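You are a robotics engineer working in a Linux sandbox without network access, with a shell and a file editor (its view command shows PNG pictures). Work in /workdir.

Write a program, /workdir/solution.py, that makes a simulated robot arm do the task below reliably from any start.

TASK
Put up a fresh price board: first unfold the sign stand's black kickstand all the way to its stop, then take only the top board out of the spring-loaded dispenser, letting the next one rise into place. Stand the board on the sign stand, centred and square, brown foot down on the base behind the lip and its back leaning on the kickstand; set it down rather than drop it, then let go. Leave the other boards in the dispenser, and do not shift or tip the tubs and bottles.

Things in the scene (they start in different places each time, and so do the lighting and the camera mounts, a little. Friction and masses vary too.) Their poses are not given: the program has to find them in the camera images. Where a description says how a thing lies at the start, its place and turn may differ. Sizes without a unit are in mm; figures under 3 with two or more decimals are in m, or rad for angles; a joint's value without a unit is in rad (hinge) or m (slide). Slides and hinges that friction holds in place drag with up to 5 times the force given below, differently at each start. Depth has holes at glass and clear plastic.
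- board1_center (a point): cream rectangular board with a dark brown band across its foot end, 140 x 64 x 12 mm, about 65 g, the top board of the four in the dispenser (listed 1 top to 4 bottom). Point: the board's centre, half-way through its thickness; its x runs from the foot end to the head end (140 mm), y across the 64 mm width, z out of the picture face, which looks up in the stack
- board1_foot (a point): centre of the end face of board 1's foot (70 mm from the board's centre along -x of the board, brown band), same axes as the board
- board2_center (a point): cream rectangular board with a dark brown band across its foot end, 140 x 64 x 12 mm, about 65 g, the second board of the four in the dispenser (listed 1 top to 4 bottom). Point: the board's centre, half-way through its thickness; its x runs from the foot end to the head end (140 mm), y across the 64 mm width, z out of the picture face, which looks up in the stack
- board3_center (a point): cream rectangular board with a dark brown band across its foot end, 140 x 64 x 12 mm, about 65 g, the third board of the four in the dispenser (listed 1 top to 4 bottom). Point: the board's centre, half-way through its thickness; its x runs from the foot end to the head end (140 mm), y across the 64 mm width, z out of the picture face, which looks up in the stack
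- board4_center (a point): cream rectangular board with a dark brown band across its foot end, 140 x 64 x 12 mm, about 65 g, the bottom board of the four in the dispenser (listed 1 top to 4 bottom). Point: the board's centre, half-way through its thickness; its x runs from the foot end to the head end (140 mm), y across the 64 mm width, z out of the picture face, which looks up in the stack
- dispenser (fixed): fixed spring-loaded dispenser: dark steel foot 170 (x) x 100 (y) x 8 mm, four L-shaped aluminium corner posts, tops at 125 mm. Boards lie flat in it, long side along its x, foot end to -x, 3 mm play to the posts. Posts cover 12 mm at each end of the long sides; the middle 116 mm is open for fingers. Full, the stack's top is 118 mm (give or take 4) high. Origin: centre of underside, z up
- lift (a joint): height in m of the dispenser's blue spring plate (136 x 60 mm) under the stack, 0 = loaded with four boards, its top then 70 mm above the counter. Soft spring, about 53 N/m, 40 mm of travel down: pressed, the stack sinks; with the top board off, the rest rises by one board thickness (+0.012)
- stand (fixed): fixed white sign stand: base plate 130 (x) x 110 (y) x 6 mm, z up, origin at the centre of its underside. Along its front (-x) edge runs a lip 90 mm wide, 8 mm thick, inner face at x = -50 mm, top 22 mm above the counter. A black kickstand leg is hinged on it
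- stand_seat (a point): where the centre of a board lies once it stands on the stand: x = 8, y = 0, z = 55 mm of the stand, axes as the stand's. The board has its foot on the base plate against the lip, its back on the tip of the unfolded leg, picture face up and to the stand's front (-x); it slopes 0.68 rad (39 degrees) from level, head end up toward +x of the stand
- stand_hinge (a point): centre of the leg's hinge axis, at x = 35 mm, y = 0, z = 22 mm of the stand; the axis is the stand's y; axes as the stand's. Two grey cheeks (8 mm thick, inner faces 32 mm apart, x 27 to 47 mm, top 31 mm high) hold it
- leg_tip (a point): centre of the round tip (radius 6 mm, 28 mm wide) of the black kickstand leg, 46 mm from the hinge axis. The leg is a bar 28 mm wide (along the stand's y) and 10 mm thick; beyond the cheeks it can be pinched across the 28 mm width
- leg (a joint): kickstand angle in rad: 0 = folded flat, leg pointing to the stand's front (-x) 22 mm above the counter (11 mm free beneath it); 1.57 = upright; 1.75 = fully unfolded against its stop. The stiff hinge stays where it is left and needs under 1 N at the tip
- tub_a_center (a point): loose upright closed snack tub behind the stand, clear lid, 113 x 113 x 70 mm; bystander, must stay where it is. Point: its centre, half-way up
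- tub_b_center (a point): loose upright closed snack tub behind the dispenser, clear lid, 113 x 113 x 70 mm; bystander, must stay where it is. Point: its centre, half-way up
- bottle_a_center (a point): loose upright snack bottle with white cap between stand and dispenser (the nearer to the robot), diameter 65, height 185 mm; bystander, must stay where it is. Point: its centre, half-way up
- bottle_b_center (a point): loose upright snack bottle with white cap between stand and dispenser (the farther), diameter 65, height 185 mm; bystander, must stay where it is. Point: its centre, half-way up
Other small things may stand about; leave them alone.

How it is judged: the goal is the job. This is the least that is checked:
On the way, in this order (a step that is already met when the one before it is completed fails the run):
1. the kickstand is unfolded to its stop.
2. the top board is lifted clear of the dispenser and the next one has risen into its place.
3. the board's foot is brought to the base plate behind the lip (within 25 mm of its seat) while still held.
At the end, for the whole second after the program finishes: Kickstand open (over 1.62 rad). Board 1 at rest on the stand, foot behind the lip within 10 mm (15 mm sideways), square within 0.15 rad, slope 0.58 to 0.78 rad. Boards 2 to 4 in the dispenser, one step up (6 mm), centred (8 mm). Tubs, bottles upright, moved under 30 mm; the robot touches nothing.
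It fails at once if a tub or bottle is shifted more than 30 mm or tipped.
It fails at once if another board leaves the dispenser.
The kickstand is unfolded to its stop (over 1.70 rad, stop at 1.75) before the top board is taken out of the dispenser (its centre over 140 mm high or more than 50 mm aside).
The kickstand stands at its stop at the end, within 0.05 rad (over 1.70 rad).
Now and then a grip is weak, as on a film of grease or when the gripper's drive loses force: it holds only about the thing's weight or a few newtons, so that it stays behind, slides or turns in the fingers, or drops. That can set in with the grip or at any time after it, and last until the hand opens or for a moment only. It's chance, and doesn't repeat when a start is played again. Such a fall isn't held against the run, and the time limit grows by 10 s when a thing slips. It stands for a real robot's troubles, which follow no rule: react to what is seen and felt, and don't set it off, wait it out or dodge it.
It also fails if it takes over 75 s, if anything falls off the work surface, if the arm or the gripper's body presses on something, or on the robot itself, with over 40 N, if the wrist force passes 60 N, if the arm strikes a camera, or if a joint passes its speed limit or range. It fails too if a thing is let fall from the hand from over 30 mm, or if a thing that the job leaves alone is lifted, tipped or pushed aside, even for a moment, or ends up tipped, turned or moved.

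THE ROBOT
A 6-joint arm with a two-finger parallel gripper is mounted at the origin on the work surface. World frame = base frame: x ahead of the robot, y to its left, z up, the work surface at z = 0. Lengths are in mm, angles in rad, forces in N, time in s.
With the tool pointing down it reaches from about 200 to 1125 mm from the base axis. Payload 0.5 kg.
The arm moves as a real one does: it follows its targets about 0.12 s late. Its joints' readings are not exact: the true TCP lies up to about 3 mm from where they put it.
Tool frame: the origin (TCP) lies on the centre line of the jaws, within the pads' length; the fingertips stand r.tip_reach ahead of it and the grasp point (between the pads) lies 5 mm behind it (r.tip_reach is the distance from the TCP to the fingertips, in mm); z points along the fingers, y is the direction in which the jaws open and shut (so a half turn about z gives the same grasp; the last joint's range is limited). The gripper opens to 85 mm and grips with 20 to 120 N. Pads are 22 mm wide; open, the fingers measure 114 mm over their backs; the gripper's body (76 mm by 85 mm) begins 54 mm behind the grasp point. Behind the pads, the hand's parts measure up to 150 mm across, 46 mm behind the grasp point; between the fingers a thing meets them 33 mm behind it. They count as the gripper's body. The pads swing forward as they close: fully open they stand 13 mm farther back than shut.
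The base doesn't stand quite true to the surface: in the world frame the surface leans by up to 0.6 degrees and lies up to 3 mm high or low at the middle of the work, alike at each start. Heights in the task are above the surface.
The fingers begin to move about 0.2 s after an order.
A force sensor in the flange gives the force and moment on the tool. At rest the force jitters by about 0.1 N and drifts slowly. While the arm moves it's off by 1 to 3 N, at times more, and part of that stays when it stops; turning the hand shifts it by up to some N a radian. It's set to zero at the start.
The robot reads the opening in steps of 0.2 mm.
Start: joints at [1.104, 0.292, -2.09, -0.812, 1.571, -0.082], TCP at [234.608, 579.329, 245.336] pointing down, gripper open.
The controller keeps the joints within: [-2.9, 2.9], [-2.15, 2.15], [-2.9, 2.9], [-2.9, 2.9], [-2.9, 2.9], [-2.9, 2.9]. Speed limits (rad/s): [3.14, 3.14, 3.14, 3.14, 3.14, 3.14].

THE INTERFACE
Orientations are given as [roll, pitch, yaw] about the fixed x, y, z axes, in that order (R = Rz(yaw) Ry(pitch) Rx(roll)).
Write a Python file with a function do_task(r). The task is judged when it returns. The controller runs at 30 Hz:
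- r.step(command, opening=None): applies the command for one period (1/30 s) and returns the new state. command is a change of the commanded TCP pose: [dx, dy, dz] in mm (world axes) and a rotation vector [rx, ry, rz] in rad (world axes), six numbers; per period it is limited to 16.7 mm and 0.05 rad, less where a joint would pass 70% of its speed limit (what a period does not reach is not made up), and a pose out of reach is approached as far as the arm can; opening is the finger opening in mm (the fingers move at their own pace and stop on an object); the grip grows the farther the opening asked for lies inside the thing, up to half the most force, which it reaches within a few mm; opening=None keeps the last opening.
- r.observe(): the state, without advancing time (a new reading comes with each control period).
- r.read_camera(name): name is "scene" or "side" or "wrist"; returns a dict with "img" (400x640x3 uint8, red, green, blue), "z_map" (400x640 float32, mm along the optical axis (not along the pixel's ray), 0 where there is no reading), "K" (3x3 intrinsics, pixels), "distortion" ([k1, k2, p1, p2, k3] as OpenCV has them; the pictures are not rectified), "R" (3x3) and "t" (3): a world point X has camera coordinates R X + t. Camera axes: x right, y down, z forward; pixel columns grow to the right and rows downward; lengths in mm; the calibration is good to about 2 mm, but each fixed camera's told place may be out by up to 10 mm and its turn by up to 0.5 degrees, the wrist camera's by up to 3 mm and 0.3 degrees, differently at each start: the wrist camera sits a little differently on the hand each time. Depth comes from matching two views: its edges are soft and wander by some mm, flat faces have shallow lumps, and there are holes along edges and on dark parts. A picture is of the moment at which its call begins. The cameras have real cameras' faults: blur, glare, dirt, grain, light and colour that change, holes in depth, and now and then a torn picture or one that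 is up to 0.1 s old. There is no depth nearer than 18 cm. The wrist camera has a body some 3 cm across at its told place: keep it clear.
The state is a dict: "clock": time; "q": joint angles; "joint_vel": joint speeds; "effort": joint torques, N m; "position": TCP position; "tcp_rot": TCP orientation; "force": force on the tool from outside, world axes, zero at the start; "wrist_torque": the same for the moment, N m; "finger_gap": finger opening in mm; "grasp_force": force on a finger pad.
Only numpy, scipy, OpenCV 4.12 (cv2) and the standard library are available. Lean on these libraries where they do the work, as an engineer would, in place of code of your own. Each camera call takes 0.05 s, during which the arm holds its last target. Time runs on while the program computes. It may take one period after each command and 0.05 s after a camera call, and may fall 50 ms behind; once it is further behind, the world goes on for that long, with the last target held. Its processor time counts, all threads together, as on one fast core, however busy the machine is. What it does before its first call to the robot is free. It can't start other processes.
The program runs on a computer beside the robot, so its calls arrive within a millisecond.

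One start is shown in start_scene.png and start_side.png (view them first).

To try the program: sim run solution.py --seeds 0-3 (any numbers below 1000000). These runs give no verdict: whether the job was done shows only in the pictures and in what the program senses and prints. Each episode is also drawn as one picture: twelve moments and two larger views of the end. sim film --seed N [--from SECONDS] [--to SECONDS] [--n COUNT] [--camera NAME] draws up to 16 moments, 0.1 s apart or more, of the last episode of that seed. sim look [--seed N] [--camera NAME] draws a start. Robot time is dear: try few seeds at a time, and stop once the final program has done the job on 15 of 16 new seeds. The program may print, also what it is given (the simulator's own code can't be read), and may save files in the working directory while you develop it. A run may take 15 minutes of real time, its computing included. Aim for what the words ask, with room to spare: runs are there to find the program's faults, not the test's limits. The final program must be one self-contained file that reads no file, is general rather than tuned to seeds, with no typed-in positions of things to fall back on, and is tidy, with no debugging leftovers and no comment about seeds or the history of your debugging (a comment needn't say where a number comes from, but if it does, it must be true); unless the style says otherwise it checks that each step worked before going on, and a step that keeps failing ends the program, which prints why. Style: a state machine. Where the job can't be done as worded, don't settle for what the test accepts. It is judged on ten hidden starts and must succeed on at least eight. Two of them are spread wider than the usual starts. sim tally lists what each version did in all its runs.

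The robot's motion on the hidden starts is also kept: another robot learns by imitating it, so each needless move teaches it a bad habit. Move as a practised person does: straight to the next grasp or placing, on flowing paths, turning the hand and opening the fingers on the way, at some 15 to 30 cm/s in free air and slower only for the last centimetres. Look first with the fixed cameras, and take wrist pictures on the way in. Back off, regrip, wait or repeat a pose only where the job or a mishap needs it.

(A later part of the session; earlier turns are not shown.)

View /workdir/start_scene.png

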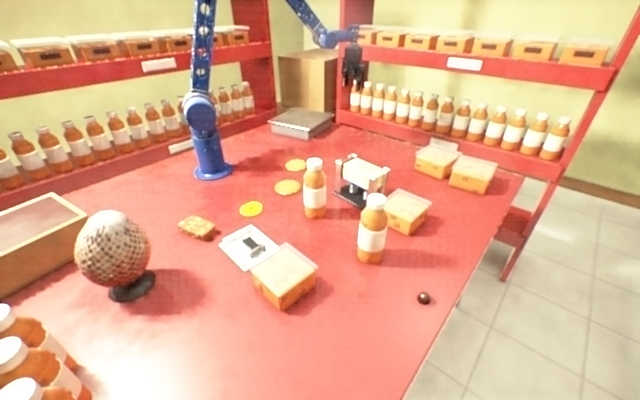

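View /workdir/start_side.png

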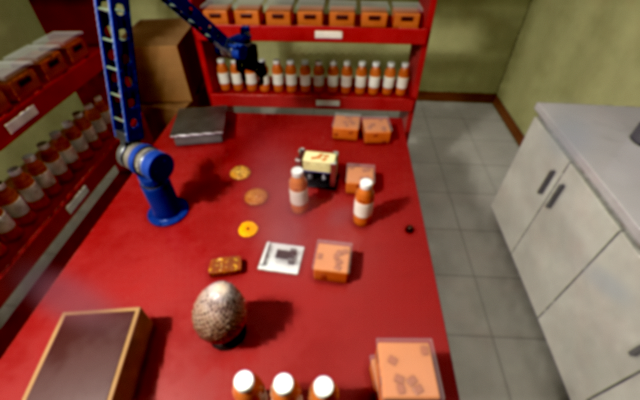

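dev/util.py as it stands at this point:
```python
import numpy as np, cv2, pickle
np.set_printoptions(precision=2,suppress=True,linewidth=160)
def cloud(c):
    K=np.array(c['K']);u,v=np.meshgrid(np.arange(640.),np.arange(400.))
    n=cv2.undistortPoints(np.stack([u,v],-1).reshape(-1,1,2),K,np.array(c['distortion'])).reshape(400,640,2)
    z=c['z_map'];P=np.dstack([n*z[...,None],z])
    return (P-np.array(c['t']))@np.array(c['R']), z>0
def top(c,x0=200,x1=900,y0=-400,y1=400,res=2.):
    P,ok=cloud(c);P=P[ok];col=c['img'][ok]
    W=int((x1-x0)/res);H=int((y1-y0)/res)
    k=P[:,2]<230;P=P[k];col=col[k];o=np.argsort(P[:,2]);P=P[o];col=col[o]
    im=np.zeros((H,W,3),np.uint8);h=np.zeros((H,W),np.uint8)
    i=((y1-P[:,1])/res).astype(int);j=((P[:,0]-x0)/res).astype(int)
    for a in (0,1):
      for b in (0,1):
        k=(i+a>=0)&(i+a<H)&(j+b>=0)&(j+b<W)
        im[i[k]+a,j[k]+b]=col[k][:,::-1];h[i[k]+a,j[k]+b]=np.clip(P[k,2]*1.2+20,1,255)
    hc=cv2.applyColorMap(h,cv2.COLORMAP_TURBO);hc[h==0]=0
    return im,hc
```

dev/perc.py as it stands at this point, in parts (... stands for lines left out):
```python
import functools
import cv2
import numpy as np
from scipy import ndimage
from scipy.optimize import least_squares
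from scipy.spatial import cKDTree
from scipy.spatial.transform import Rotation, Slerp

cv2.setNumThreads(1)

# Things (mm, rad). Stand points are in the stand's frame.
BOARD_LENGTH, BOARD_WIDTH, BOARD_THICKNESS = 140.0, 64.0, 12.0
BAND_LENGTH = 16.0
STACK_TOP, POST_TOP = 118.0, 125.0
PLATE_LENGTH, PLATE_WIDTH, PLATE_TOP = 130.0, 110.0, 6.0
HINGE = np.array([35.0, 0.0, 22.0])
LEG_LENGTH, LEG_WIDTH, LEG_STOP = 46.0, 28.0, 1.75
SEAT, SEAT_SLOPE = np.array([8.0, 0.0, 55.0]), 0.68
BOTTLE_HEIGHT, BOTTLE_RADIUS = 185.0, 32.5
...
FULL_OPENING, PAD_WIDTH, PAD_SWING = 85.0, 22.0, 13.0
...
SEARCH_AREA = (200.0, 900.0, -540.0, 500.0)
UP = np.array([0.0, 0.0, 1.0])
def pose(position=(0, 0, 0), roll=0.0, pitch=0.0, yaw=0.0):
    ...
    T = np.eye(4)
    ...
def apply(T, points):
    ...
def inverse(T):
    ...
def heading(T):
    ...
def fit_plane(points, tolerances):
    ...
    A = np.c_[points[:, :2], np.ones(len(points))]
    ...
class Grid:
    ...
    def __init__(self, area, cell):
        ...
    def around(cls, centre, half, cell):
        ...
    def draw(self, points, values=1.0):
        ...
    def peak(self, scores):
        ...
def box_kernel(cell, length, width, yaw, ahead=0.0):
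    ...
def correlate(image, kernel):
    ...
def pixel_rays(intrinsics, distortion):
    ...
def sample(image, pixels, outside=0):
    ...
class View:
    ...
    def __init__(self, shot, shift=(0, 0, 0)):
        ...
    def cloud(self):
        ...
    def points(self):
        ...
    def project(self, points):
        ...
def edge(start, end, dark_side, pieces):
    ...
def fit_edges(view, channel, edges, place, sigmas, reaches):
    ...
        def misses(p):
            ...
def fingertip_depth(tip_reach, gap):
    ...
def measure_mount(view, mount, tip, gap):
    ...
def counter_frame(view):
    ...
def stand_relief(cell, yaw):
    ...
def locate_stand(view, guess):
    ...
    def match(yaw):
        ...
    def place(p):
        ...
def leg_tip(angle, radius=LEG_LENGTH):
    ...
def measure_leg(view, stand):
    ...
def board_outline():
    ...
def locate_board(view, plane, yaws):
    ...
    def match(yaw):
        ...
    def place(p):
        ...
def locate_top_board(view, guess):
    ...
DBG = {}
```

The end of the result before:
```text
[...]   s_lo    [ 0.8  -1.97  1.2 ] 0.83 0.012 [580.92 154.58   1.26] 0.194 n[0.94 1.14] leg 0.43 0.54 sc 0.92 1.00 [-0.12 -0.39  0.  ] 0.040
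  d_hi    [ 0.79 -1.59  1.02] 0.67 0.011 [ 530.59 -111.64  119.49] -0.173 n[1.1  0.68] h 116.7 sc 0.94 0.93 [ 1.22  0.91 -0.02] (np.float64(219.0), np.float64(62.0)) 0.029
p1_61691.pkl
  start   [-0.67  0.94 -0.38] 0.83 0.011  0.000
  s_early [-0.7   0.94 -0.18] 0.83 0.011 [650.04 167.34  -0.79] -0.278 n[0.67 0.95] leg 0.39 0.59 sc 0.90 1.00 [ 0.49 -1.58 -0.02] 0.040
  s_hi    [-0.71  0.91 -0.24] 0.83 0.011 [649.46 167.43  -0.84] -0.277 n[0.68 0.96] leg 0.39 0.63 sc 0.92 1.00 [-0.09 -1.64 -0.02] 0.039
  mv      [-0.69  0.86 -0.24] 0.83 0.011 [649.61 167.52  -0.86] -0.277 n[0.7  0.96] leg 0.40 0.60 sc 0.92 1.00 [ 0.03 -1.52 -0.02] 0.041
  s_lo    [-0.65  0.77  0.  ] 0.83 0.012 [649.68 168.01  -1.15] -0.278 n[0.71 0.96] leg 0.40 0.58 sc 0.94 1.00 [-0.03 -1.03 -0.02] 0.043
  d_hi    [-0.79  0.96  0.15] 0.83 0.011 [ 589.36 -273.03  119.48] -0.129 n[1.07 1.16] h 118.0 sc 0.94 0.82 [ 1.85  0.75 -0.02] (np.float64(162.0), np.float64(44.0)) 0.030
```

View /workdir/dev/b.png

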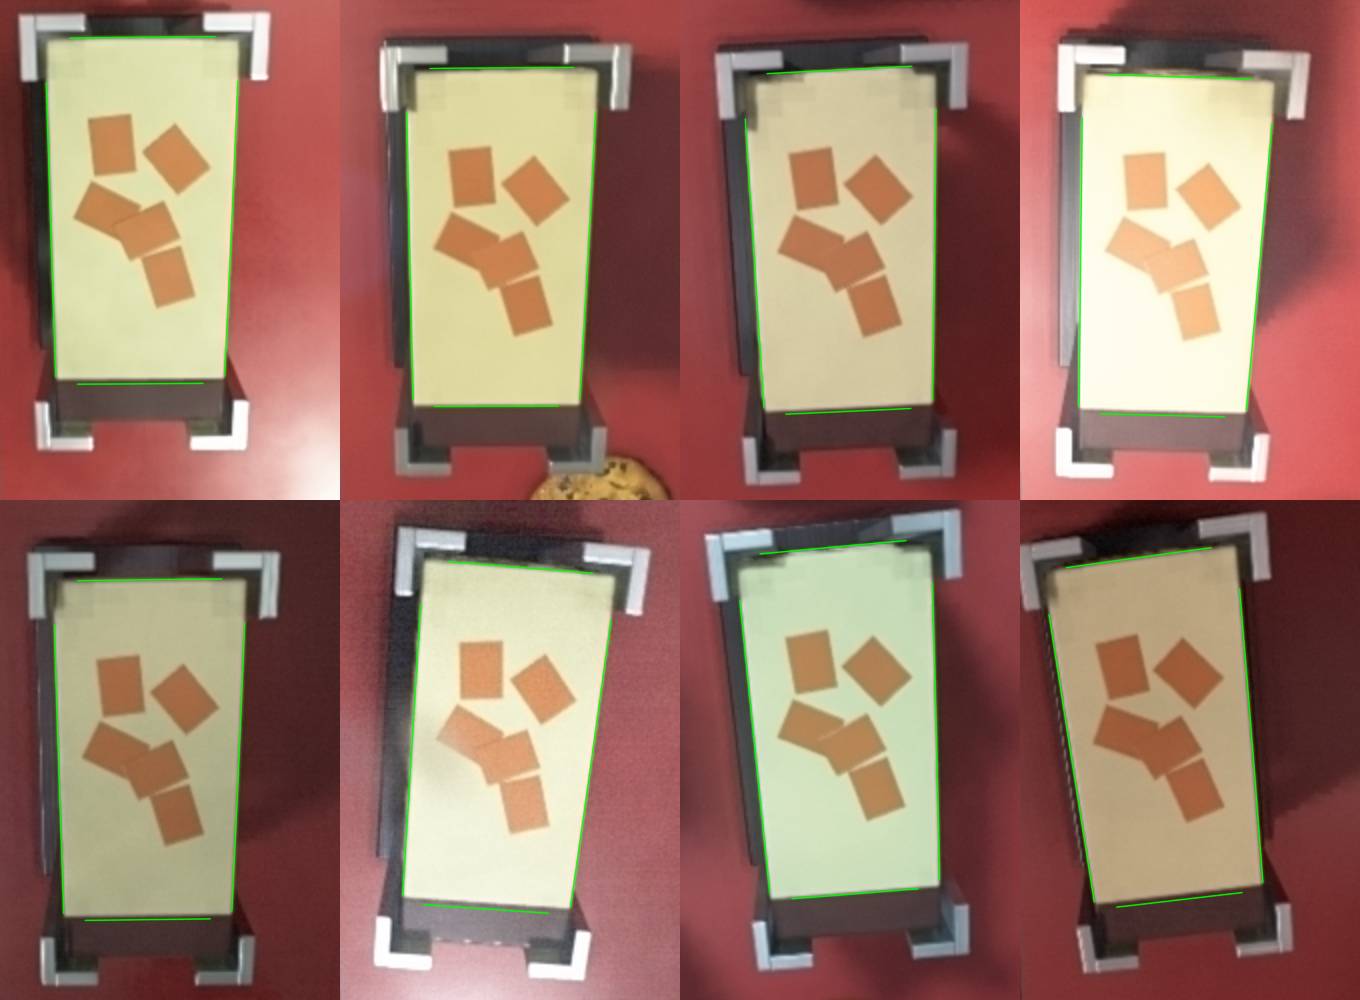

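```bash
cd /workdir/dev; sed -i 's/^BAND_LENGTH = 16.0/BAND_LENGTH = 18.0/' perc.py; cat > t2.py <<'E'
from util import *
from perc import *
import glob
ims=[]
def draw(v,T,ed,im,k):
    for a,b,_ in v.project(apply(T,ed)): cv2.line(im,tuple(((a+.5)*k*16-8).astype(int)),tuple(((b+.5)*k*16-8).astype(int)),(0,255,0),1,cv2.LINE_AA,4)
for f in sorted(glob.glob('p1_*.pkl')):
    sh,pics,log=pickle.load(open(f,'rb'))
    s=pics[-1][2];mount=inverse(pose(s['position'],*s['tcp_rot']))@View(pics[-1][1]).camera
    o=''
    for i in range(1,len(log)):
        if i>8 and np.allclose(log[i][0],log[i-9][0]): o+=f"{log[i][0]} {log[i][1]['position']-log[i][0]} {np.array(log[i][1]['tcp_rot'][:2])*100} | "
    print(o)
    t,w,s=pics[1];v=View(w);gap=s['finger_gap'];tip=fingertip_depth(14,gap);m,fo=measure_mount(v,mount,tip,gap)
    half, outline = PAD_WIDTH / 2, []
    for side in (-1, 1):
        y, into_pad = side * gap / 2, (0, side, 0)
        outline += [edge((-7, y, tip), (7, y, tip), into_pad, 4),edge((-half, y, tip - 5), (-half, y, tip - 22), into_pad, 3),edge((half, y + side * 2, tip), (half, y + side * 6, tip), (-1, 0, 0), 2)]
    im=cv2.resize(w['img'][...,::-1],None,fx=5,fy=5,interpolation=cv2.INTER_CUBIC);draw(v,v.camera@pose(-m)@inverse(mount),np.vstack(outline),im,5)
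    ims.append(np.hstack([im[1250:1750,1180:1400],im[1250:1750,2290:2550]]))
cv2.imwrite('b.png',np.vstack([np.hstack(ims[:4]),np.hstack(ims[4:])]))
M=[]
for f in sorted(glob.glob('p0_*.pkl')):
    d=pickle.load(open(f,'rb'));M.append(measure_mount(View(d['wrist']),mount,tip,gap)[0])
print(np.mean(M,0),np.std(M,0),np.min(M,0),np.max(M,0),tip)
E
python3 t2.py
```

View /workdir/dev/b.png

```text
[ 560. -130.  235.] [0.08 0.92 1.05] [314.15  -0.25] | [ 560. -130.  130.] [0.71 0.71 1.19] [314.14  -0.28] | [660. 200. 235.] [0.22 0.62 1.08] [314.12  -0.25] | 
[ 550. -280.  235.] [0.14 0.94 1.06] [314.13  -0.24] | [ 550. -280.  130.] [0.65 0.71 1.17] [314.16  -0.29] | [405. 265. 235.] [-0.19 -0.08  2.05] [-314.02   -0.39] | 
[610. 155. 235.] [-0.12  0.87  1.27] [-314.14   -0.27] | [610. 155. 130.] [0.55 0.9  1.15] [314.14  -0.28] | [ 585. -260.  235.] [-0.16  0.67  1.94] [314.05  -0.33] | 
[ 515. -105.  235.] [-0.07  0.79  1.15] [314.08  -0.25] | [ 515. -105.  130.] [0.8  0.67 1.23] [314.16  -0.29] | [450. 290. 235.] [0.24 0.06 1.96] [-314.06   -0.34] | 
[480. 165. 235.] [-0.48  0.73  1.52] [-314.15   -0.28] | [480. 165. 130.] [0.87 1.   1.29] [-314.16   -0.32] | [ 590. -315.  235.] [-0.21  0.87  1.73] [314.07  -0.27] | 
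[ 650. -145.  235.] [0.11 0.9  1.06] [314.13  -0.25] | [ 650. -145.  130.] [0.54 0.83 1.09] [-314.16   -0.28] | [605. 200. 235.] [0.16 0.69 1.31] [314.15  -0.29] | 
[585. 165. 235.] [-0.13  0.76  1.34] [314.14  -0.3 ] | [585. 165. 130.] [0.63 0.91 1.18] [314.14  -0.28] | [ 515. -105.  235.] [0.36 0.71 1.2 ] [314.15  -0.26] | 
[670. 175. 235.] [-0.05  0.85  1.15] [-314.16   -0.24] | [670. 175. 130.] [0.44 0.86 1.04] [314.13  -0.26] | [ 575. -275.  235.] [-0.16  0.69  1.49] [314.08  -0.3 ] | 
[ 0.19 -1.58  0.85] [1.14 1.22 1.35] [-1.65 -3.67 -1.94] [2.67 0.94 3.41] 0.8720727124453269
```

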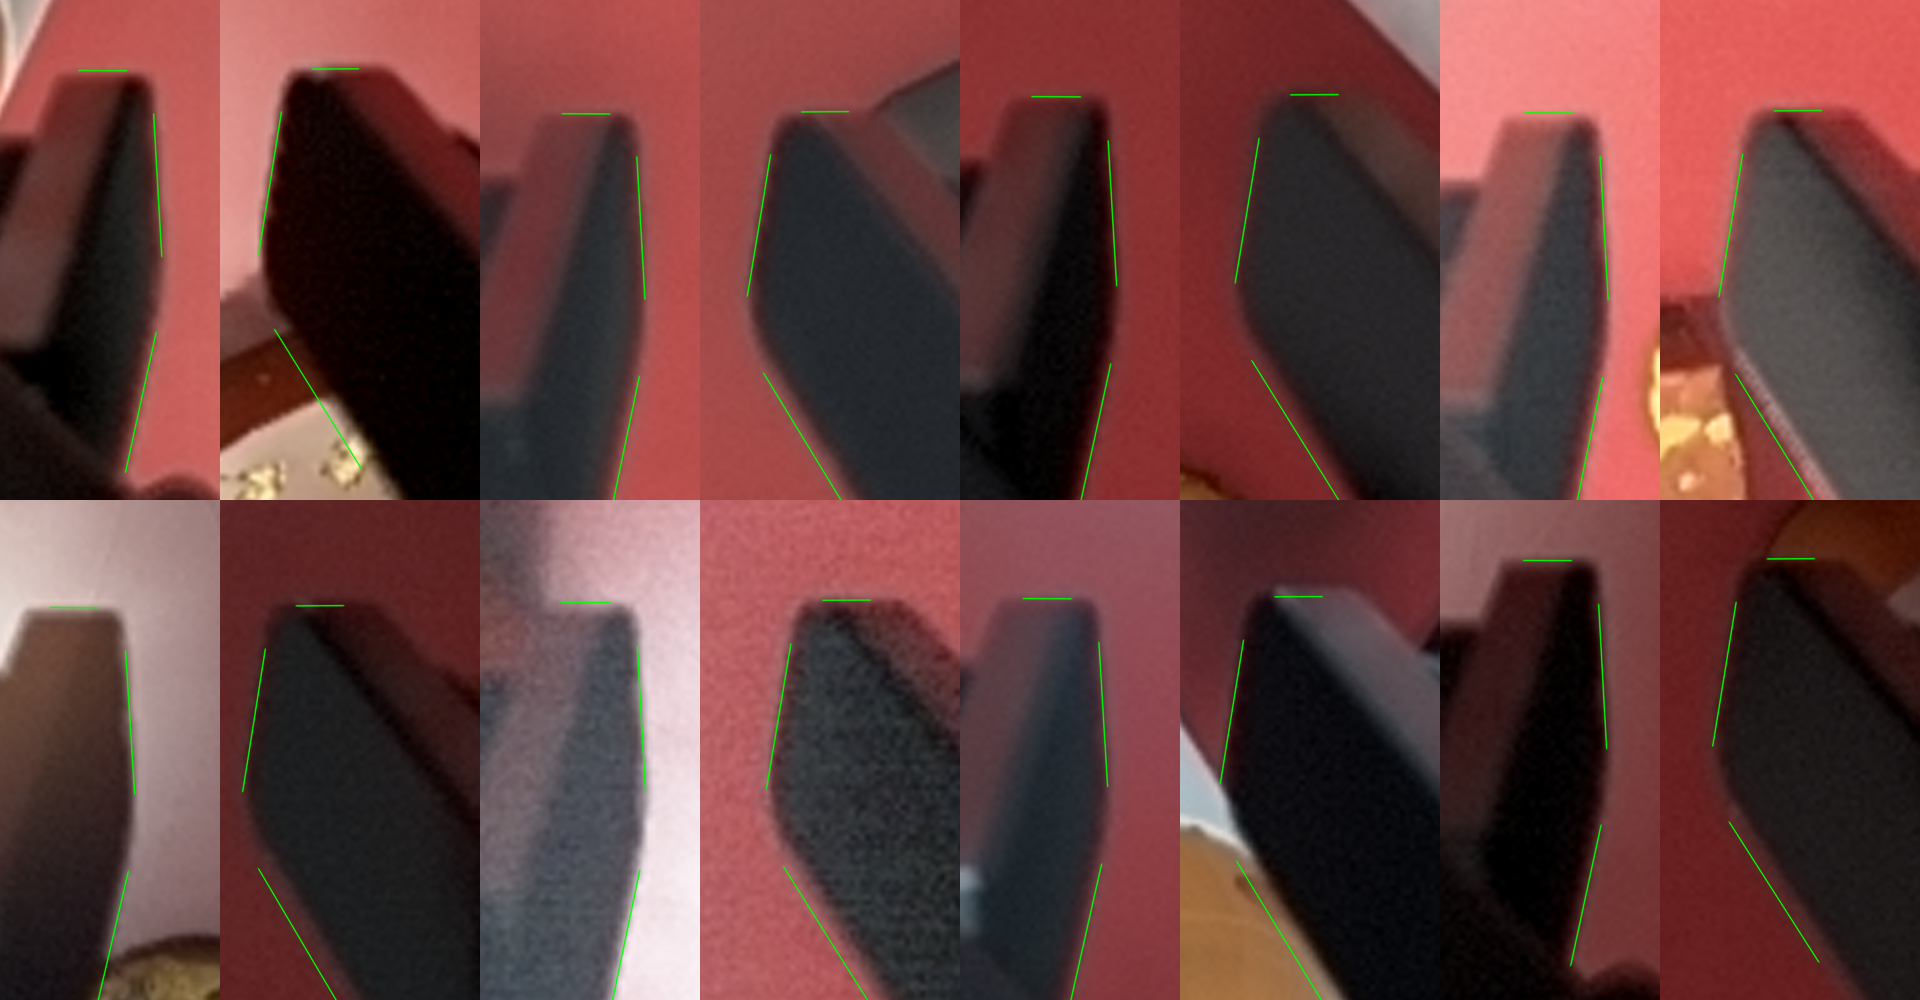

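```bash
cd /workdir/dev; cat > motion.py <<'E'

# ---------------------------------------------------------------- fixed cameras

class Survey:
    """The counter as the fixed cameras see it: rough places of the things, and what is in the way."""

    def __init__(self, views):
        self.views = views
        self.grid = Grid(SEARCH_AREA, 6.0)
        self.counters, self.clouds = [], []
        for view in views:
            points = view.points
            points = points[((points[:, :2] > SEARCH_AREA[::2]) & (points[:, :2] < SEARCH_AREA[1::2])).all(1)]
            self.counters.append(fit_plane(points[np.abs(points[:, 2]) < 40][::7], (20, 10, 5)))
            self.clouds.append(apply(inverse(self.counters[-1]), points))
        self.points = np.vstack(self.clouds)

    def similarity(self, image, seen, template, window, noise):
        """Normalised correlation over the seen cells, discounted where few are seen."""
        count = correlate(seen, window) + 1
        template_sum, image_sum = correlate(seen, template), correlate(seen * image, window)
        covariance = correlate(seen * image, template) - template_sum * image_sum / count
        template_spread = np.maximum(correlate(seen, template ** 2) - template_sum ** 2 / count, 1)
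        image_spread = correlate(seen * image ** 2, window) - image_sum ** 2 / count + noise ** 2 * count
        return covariance / np.sqrt(template_spread * image_spread) * np.sqrt(count / window.sum())

    def stand_guesses(self):
        """The likeliest places of the stand, best first: a low white plate with a dark, raised middle."""
        grid, yaws, score = self.grid, np.radians([-36, -18, 0, 18, 36]), 0
        for view, counter in zip(self.views, self.counters):
            heights = np.where(view.depth > 0, apply(inverse(counter), view.cloud)[..., 2], 6).astype(np.float32)
            holes = cv2.morphologyEx((view.depth == 0).astype(np.uint8), cv2.MORPH_OPEN, np.ones((7, 7), np.uint8))
            hidden = cv2.dilate(np.maximum(np.abs(heights) > 45, holes).astype(np.float32), np.ones((2, 2), np.uint8))
            pixels = view.project(apply(counter, np.dstack([grid.xy, np.full(grid.xy.shape[:2], PLATE_TOP)])))
            seen = (sample(hidden, pixels / 2, 1) < 0.3).astype(np.float32)
            white = np.log(sample(view.image, pixels)[..., 1:].min(-1) + np.float32(25)) - 5
            raised = np.clip(sample(heights, pixels / 2), -5, 15)
            layers = []
            for yaw in yaws:
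                window, plate = box_kernel(grid.cell, 170, 150, yaw), box_kernel(grid.cell, PLATE_LENGTH, PLATE_WIDTH, yaw)
                leg = box_kernel(grid.cell, 55, 45, yaw, 10)
                layers.append(self.similarity(white, seen, plate - 1.2 * leg, window, 0.1)
                              + self.similarity(raised, seen, plate + leg, window, 2.0))
            score = score + np.array(layers)
        guesses = []
        for _ in range(3):
            best, centre, value = grid.peak(score)
            DBG.setdefault('sg', []).append(value)
            guesses.append(pose((*centre, 0), yaw=yaws[best]))
            score[:, np.linalg.norm(grid.xy - centre, axis=-1) < 120] = -1
        return guesses

    def stack_guess(self):
        """Rough frame of the top of the stack, or None: a board-sized plateau at the stack's height."""
        grid, heights = self.grid, self.points[:, 2]
        level = cv2.morphologyEx(grid.draw(self.points[np.abs(heights - STACK_TOP) < 13]), cv2.MORPH_CLOSE, np.ones((3, 3), np.uint8))
        level -= 2 * cv2.dilate(grid.draw(self.points[heights > 145]), np.ones((3, 3), np.uint8))
        yaws = np.radians(np.arange(-90, 90, 10))
        kernels = [box_kernel(grid.cell, BOARD_LENGTH + 10, BOARD_WIDTH + 8, yaw) for yaw in yaws]
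        best, centre, score = grid.peak([correlate(level, kernel / kernel.sum()) for kernel in kernels])
        DBG['stack'] = score
        return pose((*centre, STACK_TOP), yaw=yaws[best]) if score > 0.4 else None

    def obstacles(self):
        """Points on everything tall, filled in downward and round the unseen sides of the bottles."""
        grid = Grid(SEARCH_AREA, 8.0)
        points = self.points[(self.points[:, 2] > 35) & (self.points[:, 2] < 260)]
        points = points[np.argsort(points[:, 2])]
        tops = grid.draw(points, points[:, 2])
        labels, count = ndimage.label(cv2.dilate((tops > 160).astype(np.uint8), np.ones((2, 2), np.uint8)))
        for label in range(1, count + 1):
            cap = (labels == label) & (tops > 160)
            if 5 < cap.sum() < 60 and abs(tops[cap].max() - BOTTLE_HEIGHT) < 15:
                radius = np.linalg.norm(grid.xy - grid.xy[cap].mean(0), axis=-1)
                tops = np.maximum(tops, np.interp(radius, (20, 24, BOTTLE_RADIUS, BOTTLE_RADIUS + 1), (BOTTLE_HEIGHT, 155, 130, 0)))
        columns = np.c_[grid.xy[tops > 0], tops[tops > 0]]
        points = np.vstack([columns - drop * UP for drop in range(0, 240, 12)])
        return points[points[:, 2] > 20]


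# ---------------------------------------------------------------- planning

PERIOD = 1 / 30
FAST, SLOW, ACCELERATION, TURN_RATE = 280.0, 60.0, 700.0, 1.0
MARGIN = 25.0
WRIST_BACK, WRIST_LINK, WRIST_OFFSET = 205.0, 145.0, 51.0
HAND_DOWN = pose(roll=np.pi)


def robot_spheres(hands, gap, extra):
    """Centres (per pose) and radii of spheres covering fingers, hand, camera, wrist and `extra` (tool frame)."""
    knuckle = 48 + 11 * gap / FULL_OPENING
    finger = [(0, gap / 2 + 3, -5, 11), (0, gap / 2 + 6, -25, 12), (0, knuckle, -51, 16), (0, knuckle - 8, -72, 18)]
    local = np.array([*finger, *(np.array(finger) * (1, -1, 1, 1)), (0, 0, -100, 45), (0, 0, -135, 42),
                      (0, 0, -170, 36), (0, 0, -WRIST_BACK, 32), *extra])
    centres = np.einsum("nij,kj->nki", hands[:, :3, :3], local[:, :3]) + hands[:, None, :3, 3]
    axis = hands[:, :3, 2]
    wrist = hands[:, :3, 3] - WRIST_BACK * axis
    bearing = np.arctan2(wrist[:, 1], wrist[:, 0]) - np.arcsin(WRIST_OFFSET / np.hypot(wrist[:, 0], wrist[:, 1]))
    left = np.c_[-np.sin(bearing), np.cos(bearing), np.zeros(len(hands))]
    back = np.cross(left, axis)
    back /= np.linalg.norm(back, axis=1, keepdims=True)
    link = np.array([(50, 0, 28), (100, 0, 30), *((WRIST_LINK, -side, 38) for side in (0, 30, 60, 85))])
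    arm = wrist[:, None] + link[:, :1] * back[:, None] + link[:, 1:2] * left[:, None]
    return np.concatenate([centres, arm], axis=1), np.r_[local[:, 3], link[:, 2]]


def board_spheres(board):
    """Spheres round the rim of a board whose upper face has the given frame."""
    rim = [(x, y, -BOARD_THICKNESS / 2) for x in np.linspace(-63, 63, 5) for y in (-25, 25)]
    return [(*centre, 10) for centre in apply(board, rim)]


def blend(first, second, shares, positions):
    """Poses at the positions, turned from the first pose's attitude toward the second's by the shares."""
    poses = np.tile(np.eye(4), (len(positions), 1, 1))
    poses[:, :3, :3] = Slerp([0, 1], Rotation.from_matrix([first[:3, :3], second[:3, :3]]))(np.clip(shares, 0, 1)).as_matrix()
    poses[:, :3, 3] = positions
    return poses


def smoothstep(u):
    u = np.clip(u, 0, 1)
    return u * u * (3 - 2 * u)


def arc_lengths(positions):
    return np.r_[0, np.cumsum(np.linalg.norm(np.diff(positions, axis=0), axis=1))]


def resample(positions, count):
    lengths = arc_lengths(positions)
    return np.transpose([np.interp(np.linspace(0, lengths[-1], count), lengths, c) for c in np.transpose(positions)])


def bezier(*controls):
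    points, u = np.array(controls, float)[:, None], np.linspace(0, 1, 30)[:, None]
    while len(points) > 1:
        points = points[:-1] * (1 - u) + points[1:] * u
    return points[0]


def path_through(start, goal, positions, lead_in=0.0, lead_out=0.0, count=80):
    """Evenly spaced poses along the positions; the hand turns between the two straight leads."""
    positions = resample(positions, count)
    lengths = arc_lengths(positions)
    lead_in, lead_out = min(lead_in, lengths[-1] / 3), min(lead_out, lengths[-1] / 3)
    return blend(start, goal, smoothstep((lengths - lead_in) / max(lengths[-1] - lead_in - lead_out, 1e-6)), positions)


def approach(start, goal, direction, lead):
    """A path that goes on downward from the start and ends with a straight lead along the direction."""
    begin, entry = start[:3, 3], goal[:3, 3] - lead * direction
    third = np.linalg.norm(entry - begin) / 3
    curve = bezier(begin, begin - third / 2 * UP, entry - third * direction, entry)
    return path_through(start, goal, np.vstack([curve, goal[:3, 3]]), 0, lead)


def timed(path, entry_speed=0.0, exit_speed=0.0, slow_start=0.0, slow_end=0.0):
    """One pose per period along the path, within the limits on speed, turn rate and acceleration."""
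    positions, turns = path[:, :3, 3], Rotation.from_matrix(path[:, :3, :3])
    lengths = arc_lengths(positions) + 1e-4 * np.arange(len(path))
    angles = np.r_[0, np.cumsum((turns[1:] * turns[:-1].inv()).magnitude())]
    tangents = np.gradient(positions, lengths, axis=0)
    curvature = ndimage.gaussian_filter1d(np.linalg.norm(np.gradient(tangents, lengths, axis=0), axis=1), 1.5)
    limit = np.minimum(TURN_RATE / (np.gradient(angles, lengths) + 1e-9), np.sqrt(1.5 * ACCELERATION / (curvature + 1e-9)))
    limit = np.minimum(limit, np.where((lengths < slow_start) | (lengths[-1] - lengths < slow_end), SLOW, FAST))
    limit[[0, -1]] = entry_speed, exit_speed
    gain = 2 * ACCELERATION * lengths
    speeds = np.sqrt(np.maximum(np.minimum(np.minimum.accumulate(limit ** 2 - gain) + gain,
                                           np.minimum.accumulate((limit ** 2 + gain)[::-1])[::-1] - gain), 0))
    times = np.r_[0, np.cumsum(2 * np.diff(lengths) / (speeds[1:] + speeds[:-1] + 1e-6))]
    ticks = np.linspace(0, times[-1], int(np.ceil(times[-1] / PERIOD)) + 1)[1:]
    poses = np.tile(np.eye(4), (len(ticks), 1, 1))
    poses[:, :3, :3] = Slerp(times, turns)(ticks).as_matrix()
    poses[:, :3, 3] = np.transpose([np.interp(ticks, times, c) for c in positions.T])
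    return poses


class Planner:
    """Picks poses and paths that keep the robot away from the obstacle points."""

    def __init__(self, obstacles, camera):
        self.tree = cKDTree(obstacles)
        self.camera = (*camera, 20)

    def clearance(self, hands, gap, load=()):
        """For each pose and each sphere of the robot and its load, the free distance up to the margin."""
        centres, radii = robot_spheres(np.asarray(hands), gap, [self.camera, *load])
        distances = self.tree.query(centres, distance_upper_bound=radii.max() + MARGIN)[0]
        return np.minimum(distances - radii, MARGIN)

    def route(self, start, goal, gap, lead_in, lead_out, load=()):
        """The shortest clear arch from start to goal, with straight upright leads at its ends."""
        begin, end = start[:3, 3], goal[:3, 3]
        first, last = begin + lead_in * UP, end + lead_out * UP
        options = []
        for rise in (0, 30, 60, 95, 135):
            height = max(first[2], last[2]) + rise
            near, far = np.r_[first[:2], height], np.r_[last[:2], height]
            for share in (0.5, 0.25, 0.1):
                step = share * (far - near)
                line = np.vstack([begin, bezier(first, near, near + step), bezier(far - step, far, last), end])
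                options.append((arc_lengths(line)[-1] + 8 / share, line))
        best_cost, best = np.inf, None
        for cost, line in sorted(options, key=lambda option: option[0]):
            if cost < best_cost:
                clearance = self.clearance(path_through(start, goal, line, lead_in, lead_out, 26), gap, load).min(1)
                cost += 0.2 * ((MARGIN - clearance) ** 2).sum()
                if cost < best_cost:
                    best_cost, best = cost, line
                    DBG['clear'] = clearance.round().astype(int)
        return path_through(start, goal, best, lead_in, lead_out, 120)


# ---------------------------------------------------------------- robot

class Arm:
    """The robot, commanded in absolute poses."""

    def __init__(self, r):
        self.r = r
        self.state = r.observe()
        self.target = self.hand
        self.force_zero = np.zeros(3)
        self.forces = [self.state["force"]]

    @property
    def hand(self):
        return pose(self.state["position"], *self.state["tcp_rot"])

    @property
    def force(self):
        return self.state["force"] - self.force_zero

    @property
    def gap(self):
        return self.state["finger_gap"]

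    def tare(self):
        self.force_zero = np.mean(self.forces, axis=0)

    def step(self, target=None, opening=None):
        target = self.target if target is None else target
        move = target[:3, 3] - self.target[:3, 3]
        turn = Rotation.from_matrix(target[:3, :3] @ self.target[:3, :3].T).as_rotvec()
        share = 1 / max(1, np.linalg.norm(move) / 16, np.linalg.norm(turn) / 0.048)
        self.state = self.r.step(np.r_[move, turn] * share, opening)
        self.target = blend(self.target, target, [share], [self.target[:3, 3] + share * move])[0]
        self.forces = [*self.forces[-3:], self.state["force"]]

    def play(self, poses, opening=None, until=lambda: False):
        """Follow the poses; False if `until` cut the move short."""
        for target in poses:
            self.step(target, opening)
            if until():
                return False
        return True

    def wait(self, seconds, opening=None, until=lambda: False):
        return self.play([self.target] * round(seconds / PERIOD), opening, until)
E
cat > harness.py <<'E'

import pickle as _pk
class _Proxy:
    def __init__(s,r): s.r=r; s.tip_reach=r.tip_reach; s.log=[]; s.pics=[]; s.hook=None; s.op=None
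    def observe(s): return s.r.observe()
    def step(s,c,opening=None):
        if opening is not None: s.op=opening
        if s.hook: c,opening=s.hook(s,c,opening)
        st=s.r.step(c,opening); s.log.append((np.array(c),s.op,st)); return st
    def read_camera(s,n):
        st=s.r.observe(); c=s.r.read_camera(n); s.pics.append((n,c,st)); return c
_real=do_task
def do_task(r):
    p=_Proxy(r); p.hook=globals().get('HOOK')
    try: _real(p)
    finally:
        n=int(abs([c for k,c,_ in p.pics if k=='scene'][0]['t'][0])*1000)%100000
        _pk.dump((p.log,p.pics),open(f'/workdir/dev/run_{n}.pkl','wb')); print('log',n)
E
cat > t3.py <<'E'
from util import *
exec(open('perc.py').read()+open('motion.py').read())
import glob,time
for f in sorted(glob.glob('p0_*.pkl')):
    d=pickle.load(open(f,'rb'));t=time.process_time();DBG.clear()
    s=Survey([View(d['scene']),View(d['side'])]);t0=time.process_time();g=s.stand_guesses();t1=time.process_time();k=s.stack_guess();t2=time.process_time();o=s.obstacles();pl=Planner(o,(83,-20,-129));t3=time.process_time()
    S=g[0];place=S@pose(SEAT,pitch=-SEAT_SLOPE)@pose((0,0,6))@HAND_DOWN
    cl=[pl.clearance([place@pose(pitch=b)],70).min() for b in (0,-.2,-.4,-.6)]
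    leg=S@pose((-8,0,27))@HAND_DOWN
    pl.route(k@HAND_DOWN,pose((0,0,40))@place,64,25,0,board_spheres(inverse(HAND_DOWN)));t4=time.process_time()
    print(f,S[:2,3],round(heading(S),2),np.array(DBG['sg']),k[:2,3],round(heading(k),2),round(float(DBG['stack']),2),len(o),np.array(cl),pl.clearance([leg],45).min().round(),np.diff([t,t0,t1,t2,t3,t4]),DBG['clear'][5:].min())
print(place[:3,2],(place@pose(pitch=-.4))[:3,2])
E
python3 t3.py
cat > touch_body.py <<'E'

def do_task(r):
    arm=Arm(r);print(arm.state['position'],arm.state['tcp_rot'])
    w=View(r.read_camera('wrist'));mount=inverse(pose(r.observe()['position'],*r.observe()['tcp_rot']))@w.camera
    s=Survey([View(r.read_camera(n)) for n in('scene','side')]);g=s.stand_guesses()[0];pl=Planner(s.obstacles(),mount[:3,3])
    arm.play(timed(pl.route(arm.target,g@pose((0,0,200))@HAND_DOWN,85,0,10),0,60))
    shot=r.read_camera('wrist');m,fo=measure_mount(View(shot),mount,fingertip_depth(14,arm.gap),arm.gap)
    S=locate_stand(View(shot,m),g);a=measure_leg(View(shot,m),S);print(m,fo,S[:3,3],a)
    arm.play(timed(approach(arm.target,S@pose((-15,0,22))@HAND_DOWN,-UP,30),60,0,0,10),64)
    for op in (64,44,84):
        arm.wait(.5,op);arm.tare();print('rest',arm.state['position']-arm.target[:3,3])
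        rec=[]
        for i in range(90):
            arm.step(pose((0,0,-.4))@arm.target);rec.append((apply(inverse(S),arm.state['position'])[2]-6,arm.force[2]))
            if arm.force[2]>6:break
        print(arm.gap,'model',round(fingertip_depth(14,arm.gap),2),np.round(rec[-6:],2).tolist())
        arm.play(timed(path_through(arm.target,arm.target,np.array([arm.target[:3,3],apply(S,(-15,0,22))]))))
E
cat perc.py motion.py touch_body.py harness.py > touch.py; cd ..; sim run dev/touch.py --seeds 0-3
```

```text
p0_0.pkl [590. 162.] -0.31 [1.61 1.44 1.16] [ 596. -264.] 0.0 0.89 5013 [21.36 21.58 21.7  21.72] 8.0 [0.03 0.16 0.02 0.   0.02] 25
p0_1.pkl [ 542. -276.] -0.31 [2.46 1.38 1.36] [422. 264.] -0.17 0.84 4742 [21.77 22.44 23.02 23.49] -3.0 [0.01 0.14 0.02 0.   0.01] 25
p0_17428.pkl [ 578. -222.] 0.0 [2.73 1.58 1.25] [524. 204.] 0.17 0.8 5107 [16.57 17.11 17.56 17.88] -4.0 [0.01 0.14 0.02 0.   0.02] 25
p0_2.pkl [ 506. -102.] 0.0 [2.32 1.19 1.07] [458. 282.] -0.17 0.79 4826 [ 9.28  9.02 10.34 15.12] 3.0 [0.01 0.15 0.02 0.   0.02] 10
p0_21102.pkl [ 560. -306.] -0.31 [2.56 1.48 1.11] [428. 336.] -0.35 0.78 4673 [25. 25. 25. 25.] 25.0 [0.01 0.15 0.02 0.   0.02] 20
p0_29101.pkl [584. 300.] -0.31 [2.29 1.26 1.09] [518. -96.] -0.17 0.9 5194 [25. 25. 25. 25.] 25.0 [0.01 0.16 0.02 0.   0.02] 16
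p0_3.pkl [470. 174.] 0.0 [1.94 1.18 1.11] [ 602. -318.] 0.35 0.88 5190 [16.71 16.91 16.98 16.9 ] 2.0 [0.01 0.15 0.02 0.   0.02] 21
p0_37141.pkl [518. 282.] 0.0 [1.88 1.48 1.11] [ 608. -300.] -0.17 0.91 5194 [10.84 11.33 11.69 11.91] -4.0 [0.01 0.14 0.02 0.   0.02] 17
p0_37556.pkl [422. 156.] 0.0 [1.93 1.29 1.15] [ 482. -336.] -0.17 0.87 2966 [25. 25. 25. 25.] 25.0 [0.01 0.14 0.02 0.   0.02] 25
p0_39437.pkl [ 518. -354.] 0.0 [2.78 1.29 1.18] [590. 246.] 0.0 0.83 2833 [25. 25. 25. 25.] 5.0 [0.01 0.15 0.02 0.   0.02] 24
p0_4.pkl [ 542. -126.] 0.0 [2.49 1.56 1.35] [674. 192.] -0.17 0.84 4990 [17.51 17.36 17.21 17.01] 5.0 [0.01 0.15 0.02 0.   0.02] 19
p0_42119.pkl [446. 390.] 0.0 [2.29 1.57 1.27] [ 548. -156.] -0.17 0.89 5292 [25. 25. 25. 25.] 25.0 [0.01 0.14 0.02 0.   0.01] 19
p0_5.pkl [644. 186.] -0.31 [1.59 1.37 1.25] [ 590. -276.] -0.17 0.92 5369 [13.18 13.55 13.78 13.87] -4.0 [0.01 0.14 0.02 0.   0.02] 18
p0_57670.pkl [ 638. -138.] 0.0 [2.62 1.42 1.24] [620. 198.] 0.0 0.81 4829 [16.87 17.24 17.51 17.69] -3.0 [0.01 0.15 0.02 0.   0.02] 22
p0_59748.pkl [572. 168.] 0.31 [1.83 1.37 1.26] [ 530. -108.] -0.17 0.88 5119 [19.06 19.43 19.66 19.75] 4.0 [0.01 0.17 0.02 0.   0.02] 24
p0_67192.pkl [482. 342.] 0.0 [1.92 1.53 1.23] [ 560. -216.] 0.17 0.94 5256 [25. 25. 25. 25.] 25.0 [0.01 0.16 0.02 0.   0.02] 25
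p0_70157.pkl [596. 192.] 0.31 [2.11 1.39 1.3 ] [ 566. -210.] -0.17 0.95 5509 [25. 25. 25. 25.] 5.0 [0.01 0.16 0.02 0.   0.02] 20
p0_70214.pkl [500. 288.] 0.31 [2.07 1.27 1.27] [ 584. -252.] 0.17 0.9 5231 [13.01 13.48 13.82 14.01] -6.0 [0.01 0.15 0.02 0.   0.02] 20
p0_72281.pkl [ 638. -240.] 0.0 [3.04 1.27 1.16] [548. 360.] -0.17 0.79 4773 [25. 25. 25. 25.] 4.0 [0.01 0.14 0.02 0.   0.02] 19
p0_89871.pkl [ 602. -228.] 0.31 [2.47 1.28 1.22] [620. 120.] -0.17 0.87 5332 [18.68 18.9  19.   18.97] 1.0 [0.01 0.16 0.02 0.   0.02] 24
[ 0.6   0.19 -0.78] [ 0.26  0.09 -0.96]
seed 0: ran (11.18 s, 0.15 s of it while the program computed)
  peaks (forces smoothed over 0.04 s; joint_speed as a share of its limit): {'wrist_N': 25.26, 'joint_speed': 0.25}
  printed:
    [234.24649883 578.60346383 244.15935525] [-3.14138077e+00  2.54019660e-03  1.18603046e+00]
    [-0.85939436 -3.18470121  0.72754191] 0.7777777777777778 [ 511.86060161 -108.29653011    1.00377248] 0.1599999999999999
    rest [0.64814843 0.66321447 1.64140215]
    64.08 model 7.87 [[9.1, -0.03], [8.71, 0.15], [8.3, 0.24], [7.89, 0.13], [7.51, 1.8], [7.43, 9.55]]
    rest [0.10755433 0.68821913 0.71577406]
    43.92 model 11.9 [[14.81, 0.66], [14.0, 0.15], [13.2, -0.4], [12.43, 0.21], [11.69, 0.29], [11.35, 12.74]]
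    rest [0.05745686 0.79742538 0.42833531]
    84.06000000000002 model 1.37 [[2.85, 0.34], [2.45, 0.37], [2.07, 0.44], [1.66, 0.44], [1.28, 0.04], [0.96, 6.13]]
    log 46230
seed 1: ran (10.26 s, 0.16 s of it while the program computed)
  peaks (forces smoothed over 0.04 s; joint_speed as a share of its limit): {'wrist_N': 21.74, 'joint_speed': 0.27}
  printed:
    [234.23225484 578.59979345 244.14191439] [-3.14137453e+00  2.56124111e-03  1.18600360e+00]
    [ 2.10398068 -2.91013601  0.24880187] 0.8333333333333334 [ 4.74656282e+02  1.63518616e+02 -2.47473396e-01] 0.4199999999999998
    rest [-0.05907645  0.64199211  1.42833659]
    64.08 model 7.87 [[9.08, 0.57], [8.73, 0.23], [8.37, 0.54], [8.01, 0.4], [7.66, 3.55], [7.62, 15.14]]
    rest [0.93419396 0.80815698 0.90723166]
    44.1 model 11.88 [[14.78, 0.44], [13.99, 0.07], [13.23, -0.13], [12.48, -0.01], [11.76, 0.45], [11.6, 19.71]]
    rest [0.42544286 0.69752758 0.58469387]
    84.06000000000002 model 1.37 [[2.58, 0.27], [2.24, 0.22], [1.92, 0.18], [1.57, 0.33], [1.21, 0.3], [1.09, 10.61]]
    log 57331
seed 2: ran (11.54 s, 0.14 s of it while the program computed)
  peaks (forces smoothed over 0.04 s; joint_speed as a share of its limit): {'wrist_N': 20.97, 'joint_speed': 0.22}
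  printed:
    [234.22387157 578.60574514 244.14425934] [-3.14139188e+00  2.56746721e-03  1.18601248e+00]
    [-0.40615644 -3.44807219 -0.6665686 ] 0.8333333333333334 [ 531.8802096  -288.54856349    0.74052185] 0.30999999999999983
    rest [0.6522541  0.58427458 1.7130678 ]
    64.08 model 7.87 [[10.28, -0.31], [9.89, -0.31], [9.49, -0.46], [9.09, -0.56], [8.69, -0.42], [8.54, 7.13]]
    rest [0.34146957 0.76979098 0.65928273]
    43.92 model 11.9 [[16.56, 0.25], [15.8, 0.08], [14.97, -0.37], [14.09, -0.16], [13.24, -0.21], [12.52, 13.18]]
    rest [0.02398877 0.8758309  0.1191503 ]
    84.06000000000002 model 1.37 [[3.61, 0.25], [3.21, 0.33], [2.86, -0.01], [2.56, 0.37], [2.26, -0.01], [2.03, 7.88]]
    log 41637
seed 3: ran (10.45 s, 0.15 s of it while the program computed)
  peaks (forces smoothed over 0.04 s; joint_speed as a share of its limit): {'wrist_N': 20.94, 'joint_speed': 0.2}
  printed:
    [234.22228658 578.59814778 244.13883492] [-3.14135127e+00  2.57569285e-03  1.18601835e+00]
    [-0.08739115 -1.30548397  1.768875  ] 0.7222222222222222 [599.04839895 152.76511878  -1.10248845] 0.32999999999999974
    rest [0.61452181 0.76690362 1.61763809]
    64.08 model 7.87 [[9.87, -0.42], [9.48, -0.06], [9.06, -0.0], [8.68, -0.26], [8.26, -0.41], [7.92, 6.42]]
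    rest [0.34616908 0.63445603 0.69427935]
    43.92 model 11.9 [[15.96, 0.38], [15.11, 0.29], [14.25, 0.82], [13.37, 1.02], [12.51, 0.43], [11.87, 15.01]]
    rest [0.20518045 0.62055303 0.25504201]
    84.06000000000002 model 1.37 [[3.2, 0.69], [2.83, 0.65], [2.41, 0.3], [1.98, 0.35], [1.6, 0.49], [1.36, 8.27]]
    log 43420
seed 0 drawn, picture: /workdir/pics/film_32_0.png
seed 1 drawn, picture: /workdir/pics/film_32_1.png
seed 2 drawn, picture: /workdir/pics/film_32_2.png
seed 3 drawn, picture: /workdir/pics/film_32_3.png
4 run
```

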